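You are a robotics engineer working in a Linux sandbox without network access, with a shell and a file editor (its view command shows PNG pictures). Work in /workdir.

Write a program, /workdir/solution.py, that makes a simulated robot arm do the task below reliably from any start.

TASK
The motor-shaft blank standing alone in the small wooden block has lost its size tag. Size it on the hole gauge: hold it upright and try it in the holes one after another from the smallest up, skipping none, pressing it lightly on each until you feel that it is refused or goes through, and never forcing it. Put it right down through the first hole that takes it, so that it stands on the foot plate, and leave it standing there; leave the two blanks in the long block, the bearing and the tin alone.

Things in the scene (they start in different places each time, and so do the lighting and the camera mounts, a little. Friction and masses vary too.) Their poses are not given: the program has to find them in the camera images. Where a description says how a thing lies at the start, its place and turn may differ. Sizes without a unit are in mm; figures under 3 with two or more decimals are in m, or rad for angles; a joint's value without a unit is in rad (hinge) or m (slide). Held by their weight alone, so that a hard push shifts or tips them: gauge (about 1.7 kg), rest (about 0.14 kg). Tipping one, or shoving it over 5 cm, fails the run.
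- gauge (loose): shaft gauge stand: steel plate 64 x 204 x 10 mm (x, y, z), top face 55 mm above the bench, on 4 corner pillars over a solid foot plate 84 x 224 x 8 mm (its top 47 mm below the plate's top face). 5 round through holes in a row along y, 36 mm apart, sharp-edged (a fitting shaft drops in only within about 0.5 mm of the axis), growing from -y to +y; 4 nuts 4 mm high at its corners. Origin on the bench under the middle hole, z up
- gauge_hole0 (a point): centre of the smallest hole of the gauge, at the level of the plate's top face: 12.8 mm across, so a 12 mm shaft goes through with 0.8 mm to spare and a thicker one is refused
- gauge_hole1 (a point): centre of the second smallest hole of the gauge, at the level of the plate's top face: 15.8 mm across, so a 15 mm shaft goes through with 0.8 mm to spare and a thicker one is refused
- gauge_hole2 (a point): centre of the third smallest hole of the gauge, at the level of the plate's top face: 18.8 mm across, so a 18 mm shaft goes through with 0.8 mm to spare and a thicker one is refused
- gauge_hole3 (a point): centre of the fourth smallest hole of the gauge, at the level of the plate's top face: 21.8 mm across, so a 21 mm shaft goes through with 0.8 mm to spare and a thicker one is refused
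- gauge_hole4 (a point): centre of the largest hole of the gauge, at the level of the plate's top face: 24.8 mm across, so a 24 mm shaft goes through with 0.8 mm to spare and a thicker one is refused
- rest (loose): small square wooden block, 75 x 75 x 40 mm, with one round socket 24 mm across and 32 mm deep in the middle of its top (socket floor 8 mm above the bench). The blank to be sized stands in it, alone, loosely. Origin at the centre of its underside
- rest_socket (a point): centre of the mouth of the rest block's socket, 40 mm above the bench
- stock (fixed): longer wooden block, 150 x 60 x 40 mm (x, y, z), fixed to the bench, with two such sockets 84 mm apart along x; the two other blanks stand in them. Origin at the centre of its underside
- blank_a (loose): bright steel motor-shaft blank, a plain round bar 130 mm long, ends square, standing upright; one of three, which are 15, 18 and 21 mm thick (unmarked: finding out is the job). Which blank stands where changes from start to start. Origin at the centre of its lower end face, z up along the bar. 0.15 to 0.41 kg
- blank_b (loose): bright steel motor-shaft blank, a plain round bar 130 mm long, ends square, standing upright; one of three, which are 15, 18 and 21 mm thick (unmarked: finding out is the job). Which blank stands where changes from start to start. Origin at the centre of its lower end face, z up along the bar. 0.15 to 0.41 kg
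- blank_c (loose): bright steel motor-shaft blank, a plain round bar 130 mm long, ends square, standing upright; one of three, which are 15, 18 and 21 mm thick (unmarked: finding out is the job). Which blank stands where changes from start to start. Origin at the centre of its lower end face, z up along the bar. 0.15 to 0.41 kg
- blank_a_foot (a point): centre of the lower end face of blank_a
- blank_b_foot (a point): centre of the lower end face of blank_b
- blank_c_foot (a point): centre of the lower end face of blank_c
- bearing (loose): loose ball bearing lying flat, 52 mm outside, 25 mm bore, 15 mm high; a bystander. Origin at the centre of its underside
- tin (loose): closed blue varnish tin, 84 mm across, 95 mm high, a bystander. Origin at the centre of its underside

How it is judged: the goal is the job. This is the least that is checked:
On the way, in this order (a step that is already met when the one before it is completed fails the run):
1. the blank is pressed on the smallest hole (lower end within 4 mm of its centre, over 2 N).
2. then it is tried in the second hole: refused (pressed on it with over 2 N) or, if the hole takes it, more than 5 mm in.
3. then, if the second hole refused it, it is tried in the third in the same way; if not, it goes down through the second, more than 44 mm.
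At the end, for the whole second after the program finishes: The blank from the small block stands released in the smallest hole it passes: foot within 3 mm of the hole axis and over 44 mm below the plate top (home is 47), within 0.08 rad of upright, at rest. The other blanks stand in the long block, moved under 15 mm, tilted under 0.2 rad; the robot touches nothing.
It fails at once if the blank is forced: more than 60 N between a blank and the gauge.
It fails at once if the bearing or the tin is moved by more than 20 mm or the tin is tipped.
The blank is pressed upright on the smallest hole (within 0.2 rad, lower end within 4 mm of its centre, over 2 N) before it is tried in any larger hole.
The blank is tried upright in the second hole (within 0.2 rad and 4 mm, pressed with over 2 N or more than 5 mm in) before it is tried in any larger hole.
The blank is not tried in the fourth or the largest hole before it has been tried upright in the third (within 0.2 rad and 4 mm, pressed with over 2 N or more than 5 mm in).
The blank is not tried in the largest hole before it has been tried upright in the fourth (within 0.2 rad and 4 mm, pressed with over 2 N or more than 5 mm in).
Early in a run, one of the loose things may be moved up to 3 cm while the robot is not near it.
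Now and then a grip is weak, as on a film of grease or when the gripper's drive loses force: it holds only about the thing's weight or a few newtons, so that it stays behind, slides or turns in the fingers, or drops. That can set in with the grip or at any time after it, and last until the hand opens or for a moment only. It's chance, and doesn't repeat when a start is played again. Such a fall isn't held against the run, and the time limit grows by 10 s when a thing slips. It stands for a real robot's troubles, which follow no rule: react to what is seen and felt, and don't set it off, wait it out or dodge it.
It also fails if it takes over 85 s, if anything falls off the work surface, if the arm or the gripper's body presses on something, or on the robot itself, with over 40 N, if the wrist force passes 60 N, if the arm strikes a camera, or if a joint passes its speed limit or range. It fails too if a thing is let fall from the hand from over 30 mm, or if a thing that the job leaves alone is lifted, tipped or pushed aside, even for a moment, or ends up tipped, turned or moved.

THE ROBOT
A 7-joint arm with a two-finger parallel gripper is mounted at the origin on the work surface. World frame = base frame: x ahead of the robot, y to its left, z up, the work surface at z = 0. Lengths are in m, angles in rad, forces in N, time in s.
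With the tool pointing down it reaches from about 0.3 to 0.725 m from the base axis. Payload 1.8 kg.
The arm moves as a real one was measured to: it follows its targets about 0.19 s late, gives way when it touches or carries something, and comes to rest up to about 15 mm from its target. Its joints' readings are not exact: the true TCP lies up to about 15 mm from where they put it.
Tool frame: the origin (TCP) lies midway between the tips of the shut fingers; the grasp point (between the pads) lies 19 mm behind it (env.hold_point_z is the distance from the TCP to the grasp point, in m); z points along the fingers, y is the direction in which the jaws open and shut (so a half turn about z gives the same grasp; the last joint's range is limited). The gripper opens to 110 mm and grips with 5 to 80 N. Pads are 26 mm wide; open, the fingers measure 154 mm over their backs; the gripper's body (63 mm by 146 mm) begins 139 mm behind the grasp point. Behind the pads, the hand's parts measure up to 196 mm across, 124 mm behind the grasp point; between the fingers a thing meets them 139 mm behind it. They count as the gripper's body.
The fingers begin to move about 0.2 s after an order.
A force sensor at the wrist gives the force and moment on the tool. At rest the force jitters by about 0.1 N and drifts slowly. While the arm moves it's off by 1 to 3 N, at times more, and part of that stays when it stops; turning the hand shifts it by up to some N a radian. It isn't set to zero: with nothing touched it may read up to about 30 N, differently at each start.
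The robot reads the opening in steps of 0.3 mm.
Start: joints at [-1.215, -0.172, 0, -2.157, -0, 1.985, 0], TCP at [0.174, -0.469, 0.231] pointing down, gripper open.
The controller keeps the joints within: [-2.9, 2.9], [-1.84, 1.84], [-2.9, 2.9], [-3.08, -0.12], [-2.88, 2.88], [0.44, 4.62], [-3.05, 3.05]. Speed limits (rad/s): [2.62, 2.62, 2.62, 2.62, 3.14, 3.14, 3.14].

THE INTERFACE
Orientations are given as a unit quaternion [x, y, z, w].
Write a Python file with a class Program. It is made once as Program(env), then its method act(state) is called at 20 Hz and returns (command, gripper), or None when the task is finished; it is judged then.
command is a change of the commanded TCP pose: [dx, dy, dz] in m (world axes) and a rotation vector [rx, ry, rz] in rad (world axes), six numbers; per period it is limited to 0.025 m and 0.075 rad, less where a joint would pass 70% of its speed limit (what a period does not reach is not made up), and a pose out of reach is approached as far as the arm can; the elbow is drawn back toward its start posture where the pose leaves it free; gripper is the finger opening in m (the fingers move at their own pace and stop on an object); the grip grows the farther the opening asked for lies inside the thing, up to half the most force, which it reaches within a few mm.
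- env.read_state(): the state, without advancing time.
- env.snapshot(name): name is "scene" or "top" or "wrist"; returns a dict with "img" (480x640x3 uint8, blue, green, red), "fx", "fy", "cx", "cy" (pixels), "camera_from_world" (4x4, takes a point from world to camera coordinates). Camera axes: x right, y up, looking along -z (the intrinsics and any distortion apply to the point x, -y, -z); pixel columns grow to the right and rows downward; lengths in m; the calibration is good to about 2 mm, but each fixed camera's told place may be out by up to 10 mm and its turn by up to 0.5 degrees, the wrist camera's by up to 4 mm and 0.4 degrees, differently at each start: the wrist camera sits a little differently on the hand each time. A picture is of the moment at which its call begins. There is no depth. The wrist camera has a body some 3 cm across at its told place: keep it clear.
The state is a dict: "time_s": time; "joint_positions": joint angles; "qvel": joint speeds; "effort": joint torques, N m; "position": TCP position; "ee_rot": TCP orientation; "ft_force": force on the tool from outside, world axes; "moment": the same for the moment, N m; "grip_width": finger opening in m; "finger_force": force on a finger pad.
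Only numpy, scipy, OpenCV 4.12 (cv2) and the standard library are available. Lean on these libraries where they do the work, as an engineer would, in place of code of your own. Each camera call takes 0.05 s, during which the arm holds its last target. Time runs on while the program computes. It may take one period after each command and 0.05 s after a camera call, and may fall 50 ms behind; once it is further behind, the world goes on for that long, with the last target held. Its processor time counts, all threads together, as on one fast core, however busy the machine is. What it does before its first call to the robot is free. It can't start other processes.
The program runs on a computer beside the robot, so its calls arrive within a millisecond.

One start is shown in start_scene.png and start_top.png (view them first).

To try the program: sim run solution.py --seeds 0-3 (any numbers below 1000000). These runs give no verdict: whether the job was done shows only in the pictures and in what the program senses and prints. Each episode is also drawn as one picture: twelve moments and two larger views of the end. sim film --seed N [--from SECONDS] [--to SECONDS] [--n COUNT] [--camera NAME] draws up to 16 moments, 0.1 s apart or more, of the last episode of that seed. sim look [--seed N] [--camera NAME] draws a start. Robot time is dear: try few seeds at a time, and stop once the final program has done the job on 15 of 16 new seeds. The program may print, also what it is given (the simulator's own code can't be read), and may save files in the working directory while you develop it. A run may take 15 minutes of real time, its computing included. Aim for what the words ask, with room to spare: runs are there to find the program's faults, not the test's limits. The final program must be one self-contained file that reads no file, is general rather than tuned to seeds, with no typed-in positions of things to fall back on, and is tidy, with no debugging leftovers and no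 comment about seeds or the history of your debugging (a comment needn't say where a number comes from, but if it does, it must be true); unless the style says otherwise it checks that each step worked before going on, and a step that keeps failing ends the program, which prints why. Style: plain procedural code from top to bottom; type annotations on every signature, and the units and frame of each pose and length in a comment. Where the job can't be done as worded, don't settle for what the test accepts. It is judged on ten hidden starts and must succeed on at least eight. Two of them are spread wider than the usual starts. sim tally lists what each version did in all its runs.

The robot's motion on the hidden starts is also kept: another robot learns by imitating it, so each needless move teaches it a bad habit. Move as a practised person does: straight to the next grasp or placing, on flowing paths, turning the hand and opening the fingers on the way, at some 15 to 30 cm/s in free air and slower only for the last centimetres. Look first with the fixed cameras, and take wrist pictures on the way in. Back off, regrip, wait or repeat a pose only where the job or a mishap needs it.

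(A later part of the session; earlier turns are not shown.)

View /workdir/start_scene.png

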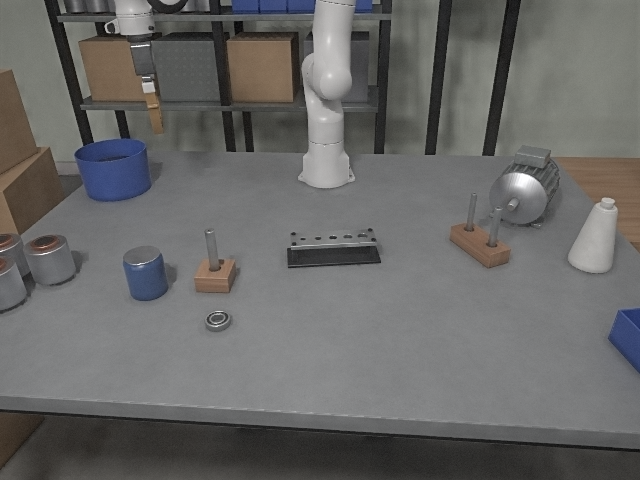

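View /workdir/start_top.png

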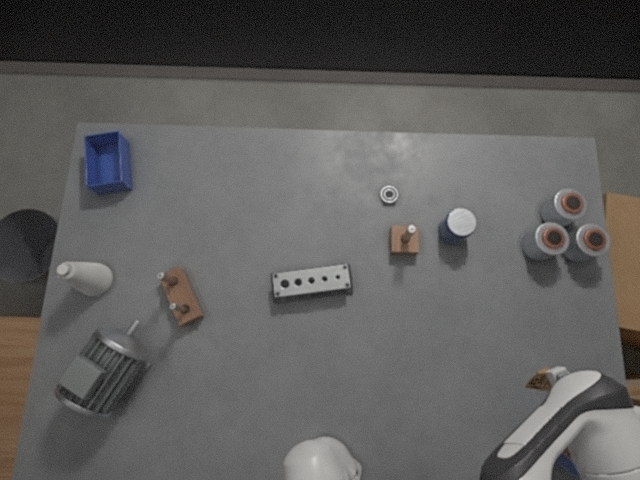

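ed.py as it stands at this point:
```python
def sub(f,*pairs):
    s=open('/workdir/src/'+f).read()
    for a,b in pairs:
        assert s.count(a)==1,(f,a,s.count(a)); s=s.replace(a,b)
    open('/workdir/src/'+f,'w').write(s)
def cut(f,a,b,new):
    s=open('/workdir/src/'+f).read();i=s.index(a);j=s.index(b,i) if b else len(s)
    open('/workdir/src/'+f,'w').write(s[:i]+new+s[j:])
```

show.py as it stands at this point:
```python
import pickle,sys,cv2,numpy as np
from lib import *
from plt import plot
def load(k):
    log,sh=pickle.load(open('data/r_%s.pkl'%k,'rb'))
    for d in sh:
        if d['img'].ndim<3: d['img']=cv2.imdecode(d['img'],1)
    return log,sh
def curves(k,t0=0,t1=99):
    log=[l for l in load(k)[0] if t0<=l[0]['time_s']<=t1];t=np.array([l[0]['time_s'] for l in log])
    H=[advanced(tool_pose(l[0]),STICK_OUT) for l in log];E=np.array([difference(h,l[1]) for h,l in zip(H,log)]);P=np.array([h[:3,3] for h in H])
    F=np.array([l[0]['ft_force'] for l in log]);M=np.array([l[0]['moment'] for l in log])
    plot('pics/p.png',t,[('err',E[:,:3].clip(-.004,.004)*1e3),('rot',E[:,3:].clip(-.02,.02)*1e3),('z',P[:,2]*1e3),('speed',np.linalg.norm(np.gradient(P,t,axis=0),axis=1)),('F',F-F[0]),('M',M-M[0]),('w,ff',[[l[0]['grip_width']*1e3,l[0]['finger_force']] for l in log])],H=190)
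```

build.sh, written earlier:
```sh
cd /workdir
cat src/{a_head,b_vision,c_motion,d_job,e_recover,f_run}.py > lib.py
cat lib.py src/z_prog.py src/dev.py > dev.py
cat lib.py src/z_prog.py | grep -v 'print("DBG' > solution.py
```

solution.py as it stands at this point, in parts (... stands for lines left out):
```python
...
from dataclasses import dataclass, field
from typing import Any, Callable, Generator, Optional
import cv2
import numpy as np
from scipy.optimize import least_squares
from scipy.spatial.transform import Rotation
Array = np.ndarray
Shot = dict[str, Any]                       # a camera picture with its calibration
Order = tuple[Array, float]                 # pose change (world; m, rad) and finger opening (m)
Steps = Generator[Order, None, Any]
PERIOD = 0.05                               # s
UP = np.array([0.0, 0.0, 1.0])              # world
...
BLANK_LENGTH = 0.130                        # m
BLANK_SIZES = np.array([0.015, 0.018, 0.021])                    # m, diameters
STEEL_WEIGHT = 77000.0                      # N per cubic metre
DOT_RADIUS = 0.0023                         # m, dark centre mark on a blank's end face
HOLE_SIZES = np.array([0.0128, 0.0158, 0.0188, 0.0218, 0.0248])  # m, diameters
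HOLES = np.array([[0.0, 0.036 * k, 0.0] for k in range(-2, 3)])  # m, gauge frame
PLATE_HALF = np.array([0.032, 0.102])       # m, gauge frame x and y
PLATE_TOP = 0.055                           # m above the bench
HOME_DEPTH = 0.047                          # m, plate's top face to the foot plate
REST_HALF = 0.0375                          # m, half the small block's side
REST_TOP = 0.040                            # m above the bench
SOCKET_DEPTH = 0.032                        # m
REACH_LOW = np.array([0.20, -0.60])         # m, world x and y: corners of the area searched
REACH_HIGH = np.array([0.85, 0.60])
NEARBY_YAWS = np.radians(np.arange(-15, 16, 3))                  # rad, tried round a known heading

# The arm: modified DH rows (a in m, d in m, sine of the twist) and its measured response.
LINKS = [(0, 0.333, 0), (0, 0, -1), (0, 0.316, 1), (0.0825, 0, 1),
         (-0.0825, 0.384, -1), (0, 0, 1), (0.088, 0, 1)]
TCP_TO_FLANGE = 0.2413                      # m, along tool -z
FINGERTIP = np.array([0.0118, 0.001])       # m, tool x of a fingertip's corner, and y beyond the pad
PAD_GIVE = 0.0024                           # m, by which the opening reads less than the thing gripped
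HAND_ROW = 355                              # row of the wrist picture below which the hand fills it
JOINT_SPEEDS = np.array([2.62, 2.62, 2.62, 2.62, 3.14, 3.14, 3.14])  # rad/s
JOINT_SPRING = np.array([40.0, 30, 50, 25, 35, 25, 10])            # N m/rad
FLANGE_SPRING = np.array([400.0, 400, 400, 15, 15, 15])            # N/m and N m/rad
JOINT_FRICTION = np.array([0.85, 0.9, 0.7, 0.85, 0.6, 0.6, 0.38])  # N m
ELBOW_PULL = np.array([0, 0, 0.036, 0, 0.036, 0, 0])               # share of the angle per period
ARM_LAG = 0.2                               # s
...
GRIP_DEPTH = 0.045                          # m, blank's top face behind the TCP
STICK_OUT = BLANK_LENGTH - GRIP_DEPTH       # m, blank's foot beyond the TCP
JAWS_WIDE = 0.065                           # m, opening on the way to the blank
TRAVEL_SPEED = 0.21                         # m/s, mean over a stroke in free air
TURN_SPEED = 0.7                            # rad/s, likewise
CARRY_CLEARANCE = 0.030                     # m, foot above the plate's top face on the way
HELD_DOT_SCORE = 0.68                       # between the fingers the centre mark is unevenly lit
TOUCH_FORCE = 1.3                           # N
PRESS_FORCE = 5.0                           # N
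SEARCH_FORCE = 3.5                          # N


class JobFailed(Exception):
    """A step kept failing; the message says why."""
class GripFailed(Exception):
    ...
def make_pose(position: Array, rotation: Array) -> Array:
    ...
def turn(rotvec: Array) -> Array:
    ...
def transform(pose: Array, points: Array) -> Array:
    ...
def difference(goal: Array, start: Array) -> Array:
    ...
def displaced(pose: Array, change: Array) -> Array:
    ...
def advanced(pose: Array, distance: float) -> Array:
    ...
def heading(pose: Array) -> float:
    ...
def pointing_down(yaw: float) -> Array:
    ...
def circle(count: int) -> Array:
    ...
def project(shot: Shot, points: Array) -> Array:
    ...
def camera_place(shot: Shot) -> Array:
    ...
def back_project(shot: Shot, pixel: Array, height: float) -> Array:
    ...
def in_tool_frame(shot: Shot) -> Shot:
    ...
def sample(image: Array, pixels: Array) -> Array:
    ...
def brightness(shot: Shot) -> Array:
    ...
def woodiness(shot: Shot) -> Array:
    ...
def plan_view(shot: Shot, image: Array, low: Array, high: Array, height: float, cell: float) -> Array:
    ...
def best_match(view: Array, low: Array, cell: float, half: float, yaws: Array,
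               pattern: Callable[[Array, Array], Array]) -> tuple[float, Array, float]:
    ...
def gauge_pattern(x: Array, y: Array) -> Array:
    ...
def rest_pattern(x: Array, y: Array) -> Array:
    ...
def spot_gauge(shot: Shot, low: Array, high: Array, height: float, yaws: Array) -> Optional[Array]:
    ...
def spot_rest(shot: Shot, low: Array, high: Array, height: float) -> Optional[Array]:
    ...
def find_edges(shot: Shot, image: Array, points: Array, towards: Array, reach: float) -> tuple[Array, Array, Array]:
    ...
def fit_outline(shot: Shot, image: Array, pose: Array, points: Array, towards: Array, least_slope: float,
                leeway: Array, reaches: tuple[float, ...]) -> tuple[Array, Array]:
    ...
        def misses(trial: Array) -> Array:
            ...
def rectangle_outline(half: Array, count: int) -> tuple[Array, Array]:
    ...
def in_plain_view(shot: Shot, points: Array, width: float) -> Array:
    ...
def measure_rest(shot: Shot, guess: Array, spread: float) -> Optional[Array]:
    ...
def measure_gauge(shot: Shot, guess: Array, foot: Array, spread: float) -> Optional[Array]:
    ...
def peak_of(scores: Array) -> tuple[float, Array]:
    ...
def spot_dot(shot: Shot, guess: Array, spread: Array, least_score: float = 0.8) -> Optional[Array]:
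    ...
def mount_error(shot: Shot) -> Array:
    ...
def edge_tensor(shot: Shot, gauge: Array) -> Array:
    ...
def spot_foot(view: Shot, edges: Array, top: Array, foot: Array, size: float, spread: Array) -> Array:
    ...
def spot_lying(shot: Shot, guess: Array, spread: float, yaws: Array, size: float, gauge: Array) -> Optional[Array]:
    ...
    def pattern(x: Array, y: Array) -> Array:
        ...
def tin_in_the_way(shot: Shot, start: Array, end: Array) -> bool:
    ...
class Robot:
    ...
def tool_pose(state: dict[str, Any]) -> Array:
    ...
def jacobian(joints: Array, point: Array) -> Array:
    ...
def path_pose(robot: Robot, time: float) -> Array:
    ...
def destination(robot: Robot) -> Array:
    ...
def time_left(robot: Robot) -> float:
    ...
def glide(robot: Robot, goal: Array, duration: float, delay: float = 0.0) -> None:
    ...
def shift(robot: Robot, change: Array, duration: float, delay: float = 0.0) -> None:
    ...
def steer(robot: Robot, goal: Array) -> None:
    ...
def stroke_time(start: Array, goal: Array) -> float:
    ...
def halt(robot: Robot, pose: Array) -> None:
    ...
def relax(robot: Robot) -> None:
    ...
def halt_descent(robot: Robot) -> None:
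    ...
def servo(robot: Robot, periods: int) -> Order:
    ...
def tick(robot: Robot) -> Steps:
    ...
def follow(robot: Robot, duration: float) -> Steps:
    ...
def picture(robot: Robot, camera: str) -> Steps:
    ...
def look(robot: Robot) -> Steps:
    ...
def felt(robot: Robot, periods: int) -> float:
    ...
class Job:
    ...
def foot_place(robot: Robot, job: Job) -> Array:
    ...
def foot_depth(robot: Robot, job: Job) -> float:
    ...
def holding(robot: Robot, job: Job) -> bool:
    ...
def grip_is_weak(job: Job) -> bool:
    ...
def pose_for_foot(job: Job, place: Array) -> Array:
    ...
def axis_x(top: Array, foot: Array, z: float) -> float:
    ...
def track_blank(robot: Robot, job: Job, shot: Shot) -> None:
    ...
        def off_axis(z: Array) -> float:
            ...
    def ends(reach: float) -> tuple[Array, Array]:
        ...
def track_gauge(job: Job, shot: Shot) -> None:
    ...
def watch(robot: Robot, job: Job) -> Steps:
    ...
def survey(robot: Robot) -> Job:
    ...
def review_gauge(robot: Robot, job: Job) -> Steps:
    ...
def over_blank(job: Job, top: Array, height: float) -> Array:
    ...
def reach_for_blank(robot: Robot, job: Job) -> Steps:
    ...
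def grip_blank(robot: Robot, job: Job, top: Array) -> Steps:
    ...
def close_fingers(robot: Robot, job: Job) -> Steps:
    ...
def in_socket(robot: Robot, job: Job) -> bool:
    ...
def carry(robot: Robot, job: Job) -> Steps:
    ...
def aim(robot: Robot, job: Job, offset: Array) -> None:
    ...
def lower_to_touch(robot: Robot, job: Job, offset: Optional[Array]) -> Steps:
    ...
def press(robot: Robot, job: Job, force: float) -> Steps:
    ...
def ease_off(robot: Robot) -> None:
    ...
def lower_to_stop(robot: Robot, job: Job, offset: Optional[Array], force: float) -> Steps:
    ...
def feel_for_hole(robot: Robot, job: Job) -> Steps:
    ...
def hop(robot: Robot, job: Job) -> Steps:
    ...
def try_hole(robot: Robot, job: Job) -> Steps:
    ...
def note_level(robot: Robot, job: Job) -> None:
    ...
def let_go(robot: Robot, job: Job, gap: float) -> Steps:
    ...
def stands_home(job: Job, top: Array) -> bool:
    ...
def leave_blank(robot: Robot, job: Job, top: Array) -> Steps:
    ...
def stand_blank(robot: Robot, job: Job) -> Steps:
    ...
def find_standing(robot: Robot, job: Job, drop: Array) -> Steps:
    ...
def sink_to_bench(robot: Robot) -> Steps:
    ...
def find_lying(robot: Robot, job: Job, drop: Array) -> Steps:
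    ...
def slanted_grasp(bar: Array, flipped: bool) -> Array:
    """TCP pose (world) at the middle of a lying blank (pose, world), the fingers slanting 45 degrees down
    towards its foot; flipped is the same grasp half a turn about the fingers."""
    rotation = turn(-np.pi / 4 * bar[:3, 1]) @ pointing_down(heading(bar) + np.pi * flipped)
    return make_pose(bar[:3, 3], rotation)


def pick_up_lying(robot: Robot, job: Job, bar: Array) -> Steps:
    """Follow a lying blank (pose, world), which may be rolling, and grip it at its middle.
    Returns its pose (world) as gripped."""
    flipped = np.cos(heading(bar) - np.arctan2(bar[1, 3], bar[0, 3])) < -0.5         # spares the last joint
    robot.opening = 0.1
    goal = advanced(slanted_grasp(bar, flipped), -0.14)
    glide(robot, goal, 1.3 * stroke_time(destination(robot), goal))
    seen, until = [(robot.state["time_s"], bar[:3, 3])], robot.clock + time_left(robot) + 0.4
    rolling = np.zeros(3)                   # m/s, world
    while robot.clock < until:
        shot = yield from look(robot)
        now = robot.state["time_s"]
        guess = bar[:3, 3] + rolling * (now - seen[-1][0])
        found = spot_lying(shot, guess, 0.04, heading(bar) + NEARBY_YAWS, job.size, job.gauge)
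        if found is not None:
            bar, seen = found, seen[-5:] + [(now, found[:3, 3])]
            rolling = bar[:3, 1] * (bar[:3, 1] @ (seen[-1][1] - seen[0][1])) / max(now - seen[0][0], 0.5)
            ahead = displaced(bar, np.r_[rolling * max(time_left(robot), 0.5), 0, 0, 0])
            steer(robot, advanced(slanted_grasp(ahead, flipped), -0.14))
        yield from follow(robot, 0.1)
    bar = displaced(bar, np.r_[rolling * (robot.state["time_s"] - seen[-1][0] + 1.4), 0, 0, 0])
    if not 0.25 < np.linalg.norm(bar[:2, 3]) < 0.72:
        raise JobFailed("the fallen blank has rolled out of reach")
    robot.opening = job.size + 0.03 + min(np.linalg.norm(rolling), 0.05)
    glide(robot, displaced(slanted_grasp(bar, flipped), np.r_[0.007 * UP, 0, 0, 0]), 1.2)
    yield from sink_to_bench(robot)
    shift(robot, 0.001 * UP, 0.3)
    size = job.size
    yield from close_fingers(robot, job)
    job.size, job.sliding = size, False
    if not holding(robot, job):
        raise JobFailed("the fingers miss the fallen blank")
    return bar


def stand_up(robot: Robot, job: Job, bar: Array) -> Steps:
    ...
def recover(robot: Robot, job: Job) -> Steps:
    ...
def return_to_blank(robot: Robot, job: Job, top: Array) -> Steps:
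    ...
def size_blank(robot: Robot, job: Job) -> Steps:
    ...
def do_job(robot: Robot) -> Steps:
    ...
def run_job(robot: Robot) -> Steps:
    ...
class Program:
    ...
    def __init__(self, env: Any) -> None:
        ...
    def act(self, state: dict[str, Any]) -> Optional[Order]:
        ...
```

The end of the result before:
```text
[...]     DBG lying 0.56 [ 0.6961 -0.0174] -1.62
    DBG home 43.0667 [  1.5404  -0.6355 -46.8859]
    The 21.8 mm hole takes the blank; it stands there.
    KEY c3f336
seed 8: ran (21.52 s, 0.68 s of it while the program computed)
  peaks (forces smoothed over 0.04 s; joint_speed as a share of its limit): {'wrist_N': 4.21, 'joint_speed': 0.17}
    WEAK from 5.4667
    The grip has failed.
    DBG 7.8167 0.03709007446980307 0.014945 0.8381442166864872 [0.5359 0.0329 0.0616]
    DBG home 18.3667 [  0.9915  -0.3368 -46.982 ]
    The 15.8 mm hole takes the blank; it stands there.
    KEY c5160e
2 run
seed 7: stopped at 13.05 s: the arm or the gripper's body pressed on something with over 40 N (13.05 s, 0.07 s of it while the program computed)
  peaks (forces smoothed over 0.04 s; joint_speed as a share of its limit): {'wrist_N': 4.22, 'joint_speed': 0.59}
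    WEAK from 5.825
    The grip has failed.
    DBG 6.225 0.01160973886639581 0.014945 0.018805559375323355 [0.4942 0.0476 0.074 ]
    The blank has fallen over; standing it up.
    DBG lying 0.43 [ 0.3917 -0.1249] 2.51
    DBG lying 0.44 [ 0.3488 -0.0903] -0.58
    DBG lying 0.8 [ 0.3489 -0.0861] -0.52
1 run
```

```bash
cd /workdir; python3 - <<'E'
from ed import *
sub('e_recover.py',('''    towards its foot; flipped is the same grasp half a turn about the fingers."""
''','''    towards its foot; flipped is the same grasp half a turn about the fingers."""
    wrist = [np.linalg.norm(bar[:2, 3] + along * bar[:2, 0]) for along in (-0.27, 0.0, 0.17)]    # m from the base
    if min(wrist) < 0.28 or wrist[1] > 0.72:
        raise JobFailed("the fallen blank lies where the hand cannot slant over it")
'''),('''    if not 0.25 < np.linalg.norm(bar[:2, 3]) < 0.72:
        raise JobFailed("the fallen blank has rolled out of reach")
''',''),('''the fingers slanting 45 degrees down
''','''the fingers slanting 45 degrees down
'''))
E
bash build.sh; cat solution.py | sed -n '1,2000p' | awk 'length>120{print NR": "length}'; wc -l solution.py; sed -n '/keeping track/,$p' solution.py | head -420
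```

```text
1237 solution.py
# ---------------------------------------------------------------- keeping track

@dataclass
class Job:
    """What is known about the things."""
    rest: Array                             # pose (world) of the small block's top face
    gauge: Array                            # pose (world)
    holes: Array                            # m, world: where the blank's foot has to go for each hole
    carry_height: float                     # m, world z of the foot between the block and the gauge
    overhead_error: Array = field(default_factory=lambda: np.zeros(3))   # m, world: overhead minus wrist view
    gauge_spread: float = 0.08              # m, how far out the gauge's pose may be
    level: Optional[float] = None           # m, world z of the foot when it was last felt on the plate
    hole: int = 0                           # the hole being tried
    size: float = 0.0                       # m, the blank's diameter between the fingers
    top: Array = field(default_factory=lambda: np.zeros(3))        # m, tool frame: centre of the blank's top
    foot: Array = field(default_factory=lambda: np.zeros(3))       # m, tool frame: centre of its foot
    edges: Optional[Array] = None           # summed edge tensor of the pictures since it last moved in the hand
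    foot_spread: int = 0                    # pixels, how far up or down the picture the foot may be from there
    slid: float = 0.0                       # m, how far it has moved in the fingers since they closed
    sliding: bool = False                   # whether it moved between the last two pictures
    hanging: float = 0.0                    # N, upward force reading while it hangs free


def foot_place(robot: Robot, job: Job) -> Array:
    """Where the blank's foot is (m, world)."""
    return transform(tool_pose(robot.state), job.foot)


def foot_depth(robot: Robot, job: Job) -> float:
    """How far (m) the foot is below the plate's top face."""
    return float(job.holes[job.hole, 2] - foot_place(robot, job)[2])


def holding(robot: Robot, job: Job) -> bool:
    """Whether the blank is still between the fingers."""
    gone = job.sliding and robot.state["finger_force"] < 0.1
    return abs(robot.state["grip_width"] + PAD_GIVE - job.size) < 0.004 and not gone


def grip_is_weak(job: Job) -> bool:
    """Whether the blank is sliding in the fingers now, or has slid more than a brief slip accounts for."""
    return job.sliding or job.slid > 0.005


def pose_for_foot(job: Job, place: Array) -> Array:
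    """TCP pose (world) that holds the blank upright with its foot at a place (m, world)."""
    rotation = pointing_down(heading(job.gauge))
    lean = np.cross(rotation @ (job.foot - job.top) / BLANK_LENGTH, -UP)             # rad, world
    if np.linalg.norm(lean) > 0.05:         # less than this is within the error of the joint readings
        rotation = turn(lean) @ rotation
    return make_pose(place - rotation @ job.foot, rotation)


def axis_x(top: Array, foot: Array, z: float) -> float:
    """Tool x (m) at which the line from top to foot (m, tool frame) passes a tool z (m)."""
    return float(top[0] + (foot[0] - top[0]) * (z - top[2]) / (foot[2] - top[2]))


def track_blank(robot: Robot, job: Job, shot: Shot) -> None:
    """Update where the blank lies in the hand from a wrist picture."""
    view = in_tool_frame(shot)
    dot = spot_dot(view, job.top, np.array([0.003, 0.025]), HELD_DOT_SCORE)
    if dot is None:
        job.sliding = robot.state["finger_force"] < 0.1
        return
    job.sliding = bool(np.linalg.norm(dot - project(view, job.top)) > 1.2)
    if job.sliding:
        def off_axis(z: Array) -> float:
            """Distance (m) of the mark from the blank's axis, were it at this tool z (m)."""
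            return back_project(view, dot, z[0])[0] - axis_x(job.top, job.foot, z[0])

        slide = back_project(view, dot, least_squares(off_axis, job.top[2]).x[0]) - job.top
        job.top, job.foot, job.edges = job.top + slide, job.foot + slide, None
        job.slid, job.foot_spread = job.slid + np.linalg.norm(slide), 12
    if transform(shot["tool"], job.foot)[2] < job.holes[job.hole, 2] + 0.012:
        return                              # close to a surface, the foot's outline is lost in its shadow
    job.edges = edge_tensor(shot, job.gauge) + (0 if job.edges is None else job.edges)
    foot = spot_foot(view, job.edges, job.top, job.foot, job.size, np.array([3, job.foot_spread]))

    def ends(reach: float) -> tuple[Array, Array]:
        """Top and foot (m, tool frame) on their lines of sight, with the foot at this tool z (m)."""
        return back_project(view, dot, reach - job.foot[2] + job.top[2]), back_project(view, foot, reach)

    reach = job.foot[2]
    if job.slid:                            # it can turn only about the pads, which tells turning from sliding
        pads = -robot.env.hold_point_z      # m, tool z
        pivot = axis_x(job.top, job.foot, pads)
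        reach = least_squares(lambda z: axis_x(*ends(z[0]), pads) - pivot, reach).x[0]
    job.top, job.foot = ends(reach)


def track_gauge(job: Job, shot: Shot) -> None:
    """Update the gauge from a wrist picture. Once the plate has been felt, each hole is put where its line of
    sight meets that level, so that errors of the camera's mount and of the foot's depth cancel."""
    foot = transform(shot["tool"], job.foot)
    if np.linalg.norm(foot[:2] - job.gauge[:2, 3]) > 0.3:
        return
    gauge = measure_gauge(shot, job.gauge, foot, job.gauge_spread)
    if gauge is None:
        job.gauge_spread = max(job.gauge_spread, 0.04)
        return
    job.gauge, job.gauge_spread, job.holes = gauge, 0.0, transform(gauge, HOLES)
    if job.level is not None:
        job.holes = np.array([back_project(shot, pixel, job.level) for pixel in project(shot, job.holes)])


def watch(robot: Robot, job: Job) -> Steps:
    """Take a wrist picture on the move and update the held blank and the gauge from it."""
    shot = yield from look(robot)
    if holding(robot, job):
        track_gauge(job, shot)
        track_blank(robot, job, shot)
    if not holding(robot, job):
        raise GripFailed


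def survey(robot: Robot) -> Job:
    """Find the gauge and the small block with the overhead camera."""
    for _ in range(3):
        shot = robot.env.snapshot("top")
        gauge = spot_gauge(shot, REACH_LOW, REACH_HIGH, PLATE_TOP, np.radians(np.arange(0, 360, 6)))
        rest = spot_rest(shot, REACH_LOW, REACH_HIGH, REST_TOP)
        if gauge is not None and rest is not None:
            holes = transform(gauge, HOLES)
            over_tin = 0.045 if tin_in_the_way(shot, rest[:3, 3], holes[0]) else 0.0     # m
            return Job(rest, gauge, holes, PLATE_TOP + CARRY_CLEARANCE + over_tin)
    raise JobFailed("the overhead camera does not show the gauge and the small block")


def review_gauge(robot: Robot, job: Job) -> Steps:
    """Look from overhead whether the gauge has been moved, allowing for that camera's error."""
    shot = yield from picture(robot, "top")
    place = (job.gauge[:3, 3] + job.overhead_error)[:2]
    gauge = spot_gauge(shot, place - 0.045, place + 0.045, PLATE_TOP, heading(job.gauge) + NEARBY_YAWS)
    if gauge is not None:
        job.gauge = make_pose(gauge[:3, 3] - job.overhead_error, gauge[:3, :3])
        job.holes = transform(job.gauge, HOLES)


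# ---------------------------------------------------------------- taking the blank

def over_blank(job: Job, top: Array, height: float) -> Array:
    """TCP pose (world) in line with a standing blank, at a height (m) above its top (m, world)."""
    return make_pose(top + height * UP, pointing_down(heading(job.gauge)))


def reach_for_blank(robot: Robot, job: Job) -> Steps:
    """Go to the blank in the small block, finding it in wrist pictures on the way and starting to sink round
    it once the hand is nearly over it. Returns the centre of its top face (m, world)."""
    standing = (BLANK_LENGTH - SOCKET_DEPTH) * UP                    # m, block's top to blank's top
    top, height = job.rest[:3, 3] + standing, 0.04
    glide(robot, over_blank(job, top, height), stroke_time(robot.origin, over_blank(job, top, height)))
    overhead = job.rest[:3, 3]              # m, world
    yield from follow(robot, 0.45 * time_left(robot))
    sightings, until = 0, robot.clock + time_left(robot) + 2.0
    while robot.clock < until:
        shot = yield from look(robot)
        rest = measure_rest(shot, job.rest, 0.02 if sightings else 0.08)
        dot = None if rest is None else spot_dot(shot, rest[:3, 3] + standing, np.full(2, 0.014))
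        if dot is not None:
            job.rest, top = rest, back_project(shot, dot, rest[2, 3] + standing[2])
            sightings += 1
            steer(robot, over_blank(job, top, height))
        if height > 0 and sightings > 1 and np.linalg.norm(path_pose(robot, robot.clock)[:2, 3] - top[:2]) < 0.03:
            height, until = -GRIP_DEPTH, robot.clock + 0.6
            glide(robot, over_blank(job, top, height), 1.1)
        yield from tick(robot)
    if height > 0:
        raise JobFailed("the wrist camera does not show a blank in the small block")
    job.overhead_error = (overhead - job.rest[:3, 3]) * [1, 1, 0]
    job.gauge = make_pose(job.gauge[:3, 3] - job.overhead_error, job.gauge[:3, :3])
    job.holes = transform(job.gauge, HOLES)
    return top


def grip_blank(robot: Robot, job: Job, top: Array) -> Steps:
    """Close the fingers, as the hand arrives, on the standing blank whose top is at a place (m, world)."""
    yield from follow(robot, time_left(robot) - 0.35)
    yield from close_fingers(robot, job)
    shot = yield from look(robot)
    job.top = transform(np.linalg.inv(shot["tool"]), top)
    dot = spot_dot(in_tool_frame(shot), job.top, np.full(2, 0.010), HELD_DOT_SCORE)
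    if dot is not None:
        job.top = back_project(in_tool_frame(shot), dot, job.top[2])
    job.foot, job.edges, job.slid, job.sliding = job.top + [0, 0, BLANK_LENGTH], None, 0.0, False
    job.foot_spread = 7 if in_socket(robot, job) else 3              # on flat ground it cannot lean
    if not holding(robot, job):
        raise GripFailed


def close_fingers(robot: Robot, job: Job) -> Steps:
    """Close gently until the fingers rest on something, then squeeze and note which size it is."""
    while robot.opening > 0.008:
        robot.opening -= 0.007 if robot.opening > 0.034 else 0.003
        yield from tick(robot)
    for _ in range(10):
        width = robot.state["grip_width"]
        yield from tick(robot)
        if abs(width - robot.state["grip_width"]) < 0.0002:
            break
    job.size = float(BLANK_SIZES[np.argmin(abs(BLANK_SIZES - PAD_GIVE - robot.state["grip_width"]))])


def in_socket(robot: Robot, job: Job) -> bool:
    """Whether the blank's foot is in the small block's socket or just over it."""
    offset = foot_place(robot, job) - job.rest[:3, 3]
    return bool(np.linalg.norm(offset[:2]) < 0.025 and offset[2] < 0.0)


def carry(robot: Robot, job: Job) -> Steps:
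    """Lift the blank and bring it in one arc to just above the hole to be tried."""
    foot = foot_place(robot, job)
    far = np.linalg.norm(job.holes[job.hole, :2] - foot[:2]) > 0.06
    height = job.carry_height - PLATE_TOP if far else 0.022          # m above the plate
    rise = max(job.holes[job.hole, 2] + height - foot[2], 0.0)       # m
    robot.payload = BLANK_LENGTH * np.pi / 4 * job.size ** 2 * STEEL_WEIGHT
    shift(robot, rise * UP, 0.5 + 6 * rise)
    clear = robot.clock + 0.5 * time_left(robot)                     # s, when the foot has left the socket
    if job.gauge_spread:
        yield from review_gauge(robot, job)
    until, sinking = robot.clock + 8.0, False
    while robot.clock < until:
        yield from watch(robot, job)
        if in_socket(robot, job) and (job.slid > 0.002 or robot.state["finger_force"] < 15):
            raise GripFailed
        if robot.clock < clear:
            continue
        remaining = np.linalg.norm(job.holes[job.hole, :2] - transform(path_pose(robot, robot.clock), job.foot)[:2])
        if not sinking and job.gauge_spread == 0 and remaining < 0.02 and robot.clock > clear + 0.3:
            height, sinking, until = 0.010, True, robot.clock + 0.6
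            glide(robot, pose_for_foot(job, job.holes[job.hole] + height * UP), 0.8)
        else:
            steer(robot, pose_for_foot(job, job.holes[job.hole] + height * UP))
        yield from tick(robot)
    if not sinking:
        raise JobFailed("the wrist camera does not show the gauge")


# ---------------------------------------------------------------- trying the holes

def aim(robot: Robot, job: Job, offset: Array) -> None:
    """Steer the foot sideways to an offset (m, world) from the hole being tried."""
    change = pose_for_foot(job, job.holes[job.hole] + offset)[:3, 3] - destination(robot)[:3, 3]
    shift(robot, change * [1, 1, 0], 0.3)


def lower_to_touch(robot: Robot, job: Job, offset: Optional[Array]) -> Steps:
    """Lower the blank until its foot is felt to land, steering it to an offset (m, world) from the hole being
    tried, or straight down without one."""
    start, count = len(robot.forces), 0
    while True:
        if len(robot.forces) - start > 3 and not robot.guided:
            job.hanging = float(np.median([force[2] for force in robot.forces[start - 3:-3]]))
        if min(force[2] for force in robot.forces[-2:]) - job.hanging > TOUCH_FORCE and count > 3:
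            return
        depth = job.holes[job.hole, 2] - transform(destination(robot), job.foot)[2]  # m, as planned
        if depth > HOME_DEPTH + 0.03:
            raise JobFailed("the blank is not felt to land")
        robot.guided = job.level is not None and foot_depth(robot, job) > 0.003
        if robot.guided:
            speed = 0.06 if depth < HOME_DEPTH - 0.005 else 0.012    # m/s
        elif offset is None:
            speed = 0.018
        else:                               # the last stretch waits for the foot to be centred
            speed, stretch, tolerance = (0.018, 0.007, 0.001) if job.level is None else (0.008, 0.0016, 0.0004)
            miss = np.linalg.norm((foot_place(robot, job) - job.holes[job.hole] - offset)[:2])
            if miss > tolerance and -stretch < depth < 0 and count < 16:
                speed = 0.0
        count += 1
        if count % 4 == 0:
            shift(robot, -2 * speed * PERIOD * UP, 0.2)
            yield from watch(robot, job)
            if offset is not None and not robot.guided:
                aim(robot, job, offset)
        else:
            shift(robot, -speed * PERIOD * UP, 0.15)
            yield from tick(robot)


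def press(robot: Robot, job: Job, force: float) -> Steps:
    """Press the foot down with a force (N). Returns whether it is held up rather than giving way."""
    halt_descent(robot)
    start, borne = robot.state["position"][2], 0
    robot.push = 0.7 * force
    for _ in range(40):
        load = felt(robot, 2) - job.hanging
        robot.push = float(np.clip(robot.push + 0.1 * (force - load), 0.3, force + 3))
        borne += load > 0.7 * force
        if borne >= 6 or start - robot.state["position"][2] > 0.002:
            break
        yield from tick(robot)
    return borne >= 6


def ease_off(robot: Robot) -> None:
    """Stop pushing and stay at the present height."""
    robot.push = robot.drag = 0.0
    halt_descent(robot)


def lower_to_stop(robot: Robot, job: Job, offset: Optional[Array], force: float) -> Steps:
    """Lower the blank (see lower_to_touch) until something bears it against a force (N), and keep pressing."""
    for _ in range(6):
        yield from lower_to_touch(robot, job, offset)
        held_up = yield from press(robot, job, force)
        yield from watch(robot, job)
        halfway = robot.guided and foot_depth(robot, job) < HOME_DEPTH - 0.008
        if held_up or (job.sliding and not halfway):
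            return
        ease_off(robot)
    raise JobFailed("the blank keeps giving way without coming to rest")


def feel_for_hole(robot: Robot, job: Job) -> Steps:
    """Slide the lightly pressed foot to the hole's centre and on round it in a tight spiral.
    Returns whether it dropped in."""
    start, angle, robot.push = foot_depth(robot, job), 0.0, SEARCH_FORCE
    for count in range(220):
        radius = 0.0004 * angle / (2 * np.pi)                        # m
        if count > 4:
            angle += min(0.0002 / (radius + 1e-6), 0.3)
        aim(robot, job, radius * np.array([np.cos(angle), np.sin(angle), 0.0]))
        robot.drag = 0.27 * float(np.clip(felt(robot, 2) - job.hanging, 0, PRESS_FORCE))
        if foot_depth(robot, job) - start > 0.0012:
            return True
        if count % 20 == 19:
            yield from watch(robot, job)
            if grip_is_weak(job):
                raise GripFailed
        else:
            yield from tick(robot)
    return False


def hop(robot: Robot, job: Job) -> Steps:
    """Lift the foot off the plate and swing it over to just above the hole to be tried."""
    ease_off(robot)
    robot.guided = False
    if job.edges is None:                   # it has moved in the hand: lift it far enough to see its foot again
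        yield from carry(robot, job)
        return
    rise = max(foot_depth(robot, job), 0.0) + 0.008                  # m
    shift(robot, rise * UP, 0.4 + 10 * rise)
    yield from follow(robot, time_left(robot) - 0.3)
    glide(robot, pose_for_foot(job, job.holes[job.hole] + 0.008 * UP), 0.7)
    shift(robot, -0.0045 * UP, 0.5, 0.4)
    yield from follow(robot, 0.7)
    yield from watch(robot, job)
    aim(robot, job, np.zeros(3))
    yield from follow(robot, 0.15)


def try_hole(robot: Robot, job: Job) -> Steps:
    """Press the blank on the hole it hangs over. Returns True with the blank down on the foot plate, or False
    if the hole refuses it. A refusal counts only if the foot is seen to be on the hole and the fingers'
    opening does not contradict it; otherwise the rim may merely have caught the foot."""
    for _ in range(3):
        yield from lower_to_stop(robot, job, np.zeros(3), PRESS_FORCE)
        if job.level is None or foot_depth(robot, job) < 0.003:
            note_level(robot, job)
            if grip_is_weak(job):
                raise GripFailed
            miss = np.linalg.norm((foot_place(robot, job) - job.holes[job.hole])[:2])
            if job.size > HOLE_SIZES[job.hole]:
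                if miss < 0.0025 and job.gauge_spread == 0:
                    return False
            elif (yield from feel_for_hole(robot, job)):
                ease_off(robot)
                yield from lower_to_stop(robot, job, None, PRESS_FORCE)
        if foot_depth(robot, job) > HOME_DEPTH - (0.008 if job.slid else 0.003):
            return True
        yield from hop(robot, job)
    raise JobFailed(f"hole {job.hole + 1} neither takes the blank nor clearly refuses it")


def note_level(robot: Robot, job: Job) -> None:
    """Record the height at which the foot stands on the plate, and move the holes to it along their lines of
    sight."""
    job.level = float(foot_place(robot, job)[2])
    view = {"camera_from_world": robot.camera_from_tool @ np.linalg.inv(tool_pose(robot.state))}
    eye = camera_place(view)
    job.holes = eye + (job.holes - eye) * (job.level - eye[2]) / (job.holes[:, 2:] - eye[2])


def let_go(robot: Robot, job: Job, gap: float) -> Steps:
    """Open the fingers to a gap (m) on each side of the standing blank.
    Returns the centre of its top face (m, world)."""
    top = transform(tool_pose(robot.state), job.top)
    relax(robot)
    halt(robot, tool_pose(robot.state))
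    robot.opening = job.size + 2 * gap
    for _ in range(20):
        yield from tick(robot)
        if robot.state["grip_width"] > job.size + 0.002:
            return top
    raise JobFailed("the fingers do not open")


def stands_home(job: Job, top: Array) -> bool:
    """Whether a blank with its top at this place (m, world) is down in the hole being tried."""
    home = job.holes[job.hole] + (BLANK_LENGTH - HOME_DEPTH) * UP
    return bool(np.linalg.norm(top[:2] - home[:2]) < 0.006 and abs(top[2] - home[2]) < 0.010)


def leave_blank(robot: Robot, job: Job, top: Array) -> Steps:
    """Draw the open hand up clear of the blank's top (m, world) and see that the blank stands in its hole."""
    shift(robot, max(top[2] + 0.04 - destination(robot)[2, 3], 0.0) * UP, 0.8)
    yield from follow(robot, 0.9)
    shot = yield from look(robot)
    dot = spot_dot(shot, top, np.full(2, 0.012))
    if dot is None or not stands_home(job, back_project(shot, dot, top[2])):
        raise JobFailed("the blank is not seen standing in its hole")


# ---------------------------------------------------------------- mishaps

def stand_blank(robot: Robot, job: Job) -> Steps:
    """Stand a blank that is slipping on the nearest firm ground: the socket, or the solid plate beside the
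    hole, since over a hole it would topple. The way there runs across the jaws, which keep it upright."""
    if in_socket(robot, job):
```

```bash
cd /workdir; python3 - <<'E'
from ed import *
sub('d_job.py',
('''def holding(''','''def thickness(robot: Robot) -> float:
    """Thickness (m) of what is between the fingers, allowing for the give of the pads."""
    return float(robot.state["grip_width"] + PAD_GIVE * np.sqrt(max(robot.state["finger_force"], 0.0)))


def holding('''),
('abs(robot.state["grip_width"] + PAD_GIVE - job.size)','abs(thickness(robot) - job.size)'),
('abs(BLANK_SIZES - PAD_GIVE - robot.state["grip_width"])','abs(BLANK_SIZES - thickness(robot))'),
('''    reach = job.foot[2]
    if job.slid:                            # it can turn only about the pads, which tells turning from sliding
        pads = -robot.env.hold_point_z      # m, tool z
        pivot = axis_x(job.top, job.foot, pads)
        reach = least_squares(lambda z: axis_x(*ends(z[0]), pads) - pivot, reach).x[0]
    job.top, job.foot = ends(reach)
''','''    def off_pivot(reach: Array) -> float:
        """How far (m) the axis would have moved at the pads, with the foot at this tool z (m). The blank can
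        turn only about the pads, which tells turning from sliding."""
        pads = -robot.env.hold_point_z      # m, tool z
        return axis_x(*ends(reach[0]), pads) - axis_x(job.top, job.foot, pads)

    job.top, job.foot = ends(least_squares(off_pivot, job.foot[2]).x[0] if job.slid else job.foot[2])
'''),
('''    start, count = len(robot.forces), 0
''','''    start, count, top = len(robot.forces), 0, job.top
'''),
('''        depth = job.holes[job.hole, 2] - transform(dest''','''        if job.top[2] < top[2] - 0.003:     # it has landed and is being pushed up a weak grip
            return
        depth = job.holes[job.hole, 2] - transform(dest'''),
('''            note_level(robot, job)
            if grip_is_weak''','''            if job.size > HOLE_SIZES[job.hole] or job.slid:
                note_level(robot, job)
            if grip_is_weak'''),
("speed, stretch, tolerance = (0.018, 0.007, 0.001) if job.level is None else (0.008, 0.0016, 0.0004)","speed, stretch, tolerance = FIRST_LANDING if job.level is None else KNOWN_LANDING"),
("    top, height = job.rest[:3, 3] + standing, 0.04\n","    top, height = job.rest[:3, 3] + standing, 0.04                   # m, world; m, TCP above that\n"),
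("        remaining = np.linalg.norm(job.holes[job.hole, :2] - transform(path_pose(robot, robot.clock), job.foot)[:2])\n","        foot = transform(path_pose(robot, robot.clock), job.foot)    # m, world, as planned for now\n        remaining = np.linalg.norm(job.holes[job.hole, :2] - foot[:2])\n"),
("    foot = foot_place(robot, job)\n    far","    foot = foot_place(robot, job)           # m, world\n    far"),
("    start, borne = robot.state[\"position\"][2], 0\n","    start, borne = robot.state[\"position\"][2], 0                     # m, world z; periods under load\n"),
)
sub('a_head.py',("PAD_GIVE = 0.0024                           # m, by which the opening reads less than the thing gripped","PAD_GIVE = 0.00046                          # m per root N by which the opening reads less than the thing"),
("TOUCH_FORCE =","FIRST_LANDING = (0.018, 0.007, 0.001)       # m/s down, m of last stretch, m off centre allowed in it\nKNOWN_LANDING = (0.008, 0.0016, 0.0004)     # the same once the plate's height has been felt\nTOUCH_FORCE ="))
E
bash build.sh; sed -n '1,/keeping track/p' solution.py | grep -n '^def \|^class ' | awk '{print $1,$2}' | tr '\n' ' '; sed -n '1,80p' solution.py; sed -n '/--- mishaps/,$p' solution.py
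python3 - <<'E'
from show import *
import glob
T=[pickle.load(open(f,'rb'))['top'] for f in glob.glob('data/start*')]+[[s for s in load(f[7:13])[1] if s['name']=='top'][0] for f in glob.glob('data/r_*')]
o=[]
for s in T:
    v=np.log(plan_view(s,brightness(s),REACH_LOW-.115,REACH_HIGH+.115,.055,.003)+10)
    a=best_match(v,REACH_LOW-.115,.003,.115,np.radians(np.arange(-90,90,6)),gauge_pattern);b=best_match(v,REACH_LOW-.115,.003,.115,np.radians(np.arange(90,270,6)),gauge_pattern)
    r=spot_rest(s,REACH_LOW,REACH_HIGH,.04)
    o.append((round(a[0],2),round(b[0],2),tin_in_the_way(s,r[:3,3],np.r_[a[1],0]+[0,-.072,0])))
print(o)
E
```

```text
71:class JobFailed(Exception): 75:class GripFailed(Exception): 81:def make_pose(position: 88:def turn(rotvec: 93:def transform(pose: 98:def difference(goal: 104:def displaced(pose: 109:def advanced(pose: 114:def heading(pose: 119:def pointing_down(yaw: 124:def circle(count: 132:def project(shot: 139:def camera_place(shot: 144:def back_project(shot: 151:def in_tool_frame(shot: 156:def sample(image: 161:def brightness(shot: 166:def woodiness(shot: 173:def plan_view(shot: 184:def best_match(view: 199:def gauge_pattern(x: 209:def rest_pattern(x: 217:def spot_gauge(shot: 225:def spot_rest(shot: 234:def find_edges(shot: 250:def fit_outline(shot: 271:def rectangle_outline(half: 279:def in_plain_view(shot: 288:def measure_rest(shot: 305:def measure_gauge(shot: 328:def peak_of(scores: 336:def spot_dot(shot: 353:def mount_error(shot: 368:def edge_tensor(shot: 383:def spot_foot(view: 402:def spot_lying(shot: 423:def tin_in_the_way(shot: 437:class Robot: 456:def tool_pose(state: 461:def jacobian(joints: 472:def path_pose(robot: 481:def destination(robot: 486:def time_left(robot: 491:def glide(robot: 496:def shift(robot: 501:def steer(robot: 506:def stroke_time(start: 512:def halt(robot: 517:def relax(robot: 522:def halt_descent(robot: 529:def servo(robot: 573:def tick(robot: 578:def follow(robot: 584:def picture(robot: 592:def look(robot: 603:def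 felt(robot: """Size the motor-shaft blank on the hole gauge and leave it standing in the first hole that takes it.

Lengths are in m, angles in rad, forces in N and times in s; poses are 4x4 matrices. Frames:
  world  the robot's base frame as its joint readings and told camera poses put it, z up
  tool   origin at the TCP, z along the fingers, y across the jaws, the wrist camera on +x
  gauge  origin at the centre of the middle hole in the plate's top face, holes growing along +y
Steps that take time are generators which yield one (command, gripper opening) per period.
"""
from dataclasses import dataclass, field
from typing import Any, Callable, Generator, Optional

import cv2
import numpy as np
from scipy.optimize import least_squares
from scipy.spatial.transform import Rotation

Array = np.ndarray
Shot = dict[str, Any]                       # a camera picture with its calibration
Order = tuple[Array, float]                 # pose change (world; m, rad) and finger opening (m)
Steps = Generator[Order, None, Any]

PERIOD = 0.05                               # s
UP = np.array([0.0, 0.0, 1.0])              # world

# The things.
BLANK_LENGTH = 0.130                        # m
BLANK_SIZES = np.array([0.015, 0.018, 0.021])                    # m, diameters
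STEEL_WEIGHT = 77000.0                      # N per cubic metre
DOT_RADIUS = 0.0023                         # m, dark centre mark on a blank's end face
HOLE_SIZES = np.array([0.0128, 0.0158, 0.0188, 0.0218, 0.0248])  # m, diameters
HOLES = np.array([[0.0, 0.036 * k, 0.0] for k in range(-2, 3)])  # m, gauge frame
PLATE_HALF = np.array([0.032, 0.102])       # m, gauge frame x and y
PLATE_TOP = 0.055                           # m above the bench
HOME_DEPTH = 0.047                          # m, plate's top face to the foot plate
REST_HALF = 0.0375                          # m, half the small block's side
REST_TOP = 0.040                            # m above the bench
SOCKET_DEPTH = 0.032                        # m
REACH_LOW = np.array([0.20, -0.60])         # m, world x and y: corners of the area searched
REACH_HIGH = np.array([0.85, 0.60])
NEARBY_YAWS = np.radians(np.arange(-15, 16, 3))                  # rad, tried round a known heading

# The arm: modified DH rows (a in m, d in m, sine of the twist) and its measured response.
LINKS = [(0, 0.333, 0), (0, 0, -1), (0, 0.316, 1), (0.0825, 0, 1),
         (-0.0825, 0.384, -1), (0, 0, 1), (0.088, 0, 1)]
TCP_TO_FLANGE = 0.2413                      # m, along tool -z
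FINGERTIP = np.array([0.0118, 0.001])       # m, tool x of a fingertip's corner, and y beyond the pad
PAD_GIVE = 0.00046                          # m per root N by which the opening reads less than the thing
HAND_ROW = 355                              # row of the wrist picture below which the hand fills it
JOINT_SPEEDS = np.array([2.62, 2.62, 2.62, 2.62, 3.14, 3.14, 3.14])  # rad/s
JOINT_SPRING = np.array([40.0, 30, 50, 25, 35, 25, 10])            # N m/rad
FLANGE_SPRING = np.array([400.0, 400, 400, 15, 15, 15])            # N/m and N m/rad
JOINT_FRICTION = np.array([0.85, 0.9, 0.7, 0.85, 0.6, 0.6, 0.38])  # N m
ELBOW_PULL = np.array([0, 0, 0.036, 0, 0.036, 0, 0])               # share of the angle per period
ARM_LAG = 0.2                               # s

# The way of working.
GRIP_DEPTH = 0.045                          # m, blank's top face behind the TCP
STICK_OUT = BLANK_LENGTH - GRIP_DEPTH       # m, blank's foot beyond the TCP
JAWS_WIDE = 0.065                           # m, opening on the way to the blank
TRAVEL_SPEED = 0.21                         # m/s, mean over a stroke in free air
TURN_SPEED = 0.7                            # rad/s, likewise
CARRY_CLEARANCE = 0.030                     # m, foot above the plate's top face on the way
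HELD_DOT_SCORE = 0.68                       # between the fingers the centre mark is unevenly lit
FIRST_LANDING = (0.018, 0.007, 0.001)       # m/s down, m of last stretch, m off centre allowed in it
KNOWN_LANDING = (0.008, 0.0016, 0.0004)     # the same once the plate's height has been felt
TOUCH_FORCE = 1.3                           # N
PRESS_FORCE = 5.0                           # N
SEARCH_FORCE = 3.5                          # N


class JobFailed(Exception):
    """A step kept failing; the message says why."""


class GripFailed(Exception):
    """The blank slides in the fingers or has left them."""


# ---------------------------------------------------------------- geometry

# ---------------------------------------------------------------- mishaps

def stand_blank(robot: Robot, job: Job) -> Steps:
    """Stand a blank that is slipping on the nearest firm ground: the socket, or the solid plate beside the
    hole, since over a hole it would topple. The way there runs across the jaws, which keep it upright."""
    if in_socket(robot, job):
        halt(robot, tool_pose(robot.state))
        yield from lower_to_stop(robot, job, None, SEARCH_FORCE)
        return
    ease_off(robot)
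    aside = 0.017 * job.gauge[:3, 1]        # m, world
    shift(robot, 0.003 * UP, 0.4)
    glide(robot, pose_for_foot(job, job.holes[job.hole] + aside + 0.003 * UP), 0.8, 0.1)
    yield from follow(robot, 0.9)
    yield from lower_to_stop(robot, job, aside, SEARCH_FORCE)
    note_level(robot, job)


def find_standing(robot: Robot, job: Job, drop: Array) -> Steps:
    """Look from two sides for the blank standing near where its foot was lost (m, world).
    Returns the centre of its top face (m, world), or None."""
    plate = job.holes[job.hole, 2]          # m, world z
    shift(robot, max(plate + BLANK_LENGTH + 0.03 - destination(robot)[2, 3], 0.0) * UP, 0.7)
    shots = []
    for side in (-0.025, 0.025):            # m, world y
        goal = over_blank(job, np.array([drop[0], drop[1] + side, plate + BLANK_LENGTH]), 0.03)
        glide(robot, goal, stroke_time(destination(robot), goal), max(time_left(robot) - 0.3, 0.0))
        yield from follow(robot, time_left(robot) + 0.1)
        shots.append((yield from look(robot)))
    feet = [job.rest[:3, 3] - SOCKET_DEPTH * UP, job.holes[job.hole] - HOME_DEPTH * UP,
            np.r_[drop[:2], plate], np.r_[drop[:2], plate - PLATE_TOP]]              # m, world
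    for top in (foot + BLANK_LENGTH * UP for foot in feet if np.linalg.norm(foot[:2] - drop[:2]) < 0.08):
        dots = [spot_dot(shot, top, np.full(2, 0.025)) for shot in shots]
        if all(dot is not None for dot in dots):
            first, second = (back_project(shot, dot, top[2]) for shot, dot in zip(shots, dots))
            if np.linalg.norm(first - second) < 0.003:
                return (first + second) / 2
    return None


def sink_to_bench(robot: Robot) -> Steps:
    """Lower the hand slowly until it, or what it holds, is felt to touch."""
    yield from follow(robot, time_left(robot) + ARM_LAG)
    free = felt(robot, 4)
    for _ in range(90):
        shift(robot, -0.001 * UP, 0.15)
        yield from tick(robot)
        if felt(robot, 2) - free > 2.5:
            halt_descent(robot)
            return
    raise JobFailed("the bench is not felt under the fallen blank")


def find_lying(robot: Robot, job: Job, drop: Array) -> Steps:
    """Search the bench round the place (m, world) where the foot was lost. Returns the lying blank's
    pose (world) with x towards its foot: a blank lost on the way falls with its top towards the gauge."""
    centre = np.r_[drop[:2], job.rest[2, 3] - REST_TOP + job.size / 2]
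    for back in (0.08, 0.2, -0.06):         # m; the wrist camera sees only what is ahead of the fingers
        goal = make_pose(np.r_[max(drop[0] - back, 0.3), drop[1], 0.26], pointing_down(0.0))
        glide(robot, goal, stroke_time(destination(robot), goal))
        yield from follow(robot, time_left(robot))
        shot = yield from look(robot)
        bar = spot_lying(shot, centre, 0.22, np.radians(np.arange(0, 180, 6)), job.size, job.gauge)
        if bar is not None:
            backwards = bar[:3, 0] @ (job.rest[:3, 3] - job.holes[0]) > 0
            return bar if backwards else displaced(bar, np.r_[0, 0, 0, np.pi * UP])
    raise JobFailed("the fallen blank is not to be seen")


def slanted_grasp(bar: Array, flipped: bool) -> Array:
    """TCP pose (world) at the middle of a lying blank (pose, world), the fingers slanting 45 degrees down
    towards its foot; flipped is the same grasp half a turn about the fingers."""
    wrist = [np.linalg.norm(bar[:2, 3] + along * bar[:2, 0]) for along in (-0.27, 0.0, 0.17)]    # m from the base
    if min(wrist) < 0.28 or wrist[1] > 0.72:
        raise JobFailed("the fallen blank lies where the hand cannot slant over it")
    rotation = turn(-np.pi / 4 * bar[:3, 1]) @ pointing_down(heading(bar) + np.pi * flipped)
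    return make_pose(bar[:3, 3], rotation)


def pick_up_lying(robot: Robot, job: Job, bar: Array) -> Steps:
    """Follow a lying blank (pose, world), which may be rolling, and grip it at its middle.
    Returns its pose (world) as gripped."""
    flipped = np.cos(heading(bar) - np.arctan2(bar[1, 3], bar[0, 3])) < -0.5         # spares the last joint
    robot.opening = 0.1
    goal = advanced(slanted_grasp(bar, flipped), -0.14)
    glide(robot, goal, 1.3 * stroke_time(destination(robot), goal))
    seen, until = [(robot.state["time_s"], bar[:3, 3])], robot.clock + time_left(robot) + 0.4
    rolling = np.zeros(3)                   # m/s, world
    while robot.clock < until:
        shot = yield from look(robot)
        now = robot.state["time_s"]
        guess = bar[:3, 3] + rolling * (now - seen[-1][0])
        found = spot_lying(shot, guess, 0.04, heading(bar) + NEARBY_YAWS, job.size, job.gauge)
        if found is not None:
            bar, seen = found, seen[-5:] + [(now, found[:3, 3])]
            rolling = bar[:3, 1] * (bar[:3, 1] @ (seen[-1][1] - seen[0][1])) / max(now - seen[0][0], 0.5)
            ahead = displaced(bar, np.r_[rolling * max(time_left(robot), 0.5), 0, 0, 0])
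            steer(robot, advanced(slanted_grasp(ahead, flipped), -0.14))
        yield from follow(robot, 0.1)
    bar = displaced(bar, np.r_[rolling * (robot.state["time_s"] - seen[-1][0] + 1.4), 0, 0, 0])
    robot.opening = job.size + 0.03 + min(np.linalg.norm(rolling), 0.05)
    glide(robot, displaced(slanted_grasp(bar, flipped), np.r_[0.007 * UP, 0, 0, 0]), 1.2)
    yield from sink_to_bench(robot)
    shift(robot, 0.001 * UP, 0.3)
    size = job.size
    yield from close_fingers(robot, job)
    job.size, job.sliding = size, False
    if not holding(robot, job):
        raise JobFailed("the fingers miss the fallen blank")
    return bar


def stand_up(robot: Robot, job: Job, bar: Array) -> Steps:
    """Swing the blank, gripped as it lay (pose, world), upright, stand it on the bench and draw back.
    Returns where its foot stands (m, world)."""
    start = destination(robot)
    shift(robot, (BLANK_LENGTH / 2 + 0.02) * UP, 1.2)
    glide(robot, displaced(destination(robot), np.r_[0, 0, 0, np.pi / 2 * bar[:3, 1]]), 3.0, 0.3)
    yield from sink_to_bench(robot)
    if not holding(robot, job):
        raise JobFailed("the fallen blank has slipped again")
    robot.opening = job.size + 0.03
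    yield from follow(robot, 0.4)
    glide(robot, advanced(destination(robot), -0.08), 0.8)
    yield from follow(robot, 0.6)
    robot.opening = JAWS_WIDE
    return start[:3, 3]


def recover(robot: Robot, job: Job) -> Steps:
    """After a failed grip, get the blank standing and the fingers open.
    Returns the centre of its top face (m, world)."""
    if holding(robot, job):
        try:
            yield from stand_blank(robot, job)
            return (yield from let_go(robot, job, 0.01 if in_socket(robot, job) else 0.005))
        except GripFailed:
            pass
    drop = foot_place(robot, job)
    relax(robot)
    halt(robot, path_pose(robot, robot.clock))
    robot.opening = JAWS_WIDE
    top = yield from find_standing(robot, job, drop)
    if top is None:
        print("The blank has fallen over; standing it up.")
        bar = yield from find_lying(robot, job, drop)
        bar = yield from pick_up_lying(robot, job, bar)
        foot = yield from stand_up(robot, job, bar)
        top = yield from find_standing(robot, job, foot)
    if top is None:
        raise JobFailed("the fallen blank is not seen standing the right way up")
    return top


def return_to_blank(robot: Robot, job: Job, top: Array) -> Steps:
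    """Start the open fingers on their way round the blank whose top is at a place (m, world)."""
    if destination(robot)[2, 3] > top[2]:
        steer(robot, over_blank(job, top, 0.02))
        yield from follow(robot, time_left(robot) - 0.2)
    goal = over_blank(job, top, -GRIP_DEPTH)
    glide(robot, goal, stroke_time(destination(robot), goal) + 0.1)


# ---------------------------------------------------------------- the job

def size_blank(robot: Robot, job: Job) -> Steps:
    """Take the held blank to the gauge and try the holes in turn until one takes it."""
    yield from carry(robot, job)
    while not (yield from try_hole(robot, job)):
        print(f"The {1000 * HOLE_SIZES[job.hole]:.1f} mm hole refuses the blank.")
        job.hole += 1
        yield from hop(robot, job)


def do_job(robot: Robot) -> Steps:
    """The whole job, from the first picture to the blank standing in its hole."""
    job = survey(robot)
    top = yield from reach_for_blank(robot, job)
    for _ in range(4):
        try:
            yield from grip_blank(robot, job, top)
            yield from size_blank(robot, job)
            top = yield from let_go(robot, job, 0.012)
            break
        except GripFailed:
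            print("The grip has failed.")
            top = yield from recover(robot, job)
        if stands_home(job, top):
            break
        yield from return_to_blank(robot, job, top)
    else:
        raise JobFailed("the grip keeps failing")
    yield from leave_blank(robot, job, top)
    print(f"The {1000 * HOLE_SIZES[job.hole]:.1f} mm hole takes the blank; it stands there.")


def run_job(robot: Robot) -> Steps:
    """Do the job, or say why not."""
    try:
        yield from do_job(robot)
    except JobFailed as reason:
        print(f"Stopped: {reason}.")


class Program:
    """Plays the job one period at a time."""

    def __init__(self, env: Any) -> None:
        state = env.read_state()
        start = tool_pose(state)            # TCP pose, world
        shot = {**env.snapshot("wrist"), "tool": start, "width": state["grip_width"]}
        self.robot = Robot(env, state, start, start, shot["camera_from_world"] @ start, mount_error(shot))
        self.steps = run_job(self.robot)

    def act(self, state: dict[str, Any]) -> Optional[Order]:
        self.robot.state = state
        self.robot.forces.append(np.array(state["ft_force"]))
        return next(self.steps, None)
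[(0.85, 0.66, np.False_), (0.71, 0.56, np.False_), (0.68, 0.51, np.False_), (0.58, 0.45, np.False_), (0.84, 0.65, np.False_), (0.65, 0.56, np.False_), (0.66, 0.5, np.False_), (0.8, 0.62, np.False_), (0.87, 0.67, np.False_), (0.71, 0.54, np.False_), (0.85, 0.65, np.False_), (0.79, 0.62, np.False_), (0.5, 0.41, np.False_), (0.66, 0.57, np.False_), (0.65, 0.49, np.False_), (0.6, 0.49, np.False_), (0.6, 0.49, np.False_), (0.71, 0.56, np.False_), (0.84, 0.65, np.False_), (0.5, 0.41, np.False_), (0.8, 0.62, np.False_), (0.65, 0.56, np.False_), (0.58, 0.45, np.False_), (0.87, 0.67, np.False_), (0.65, 0.49, np.False_), (0.85, 0.66, np.False_), (0.79, 0.62, np.False_), (0.66, 0.5, np.False_), (0.71, 0.54, np.False_), (0.66, 0.57, np.False_)]
```

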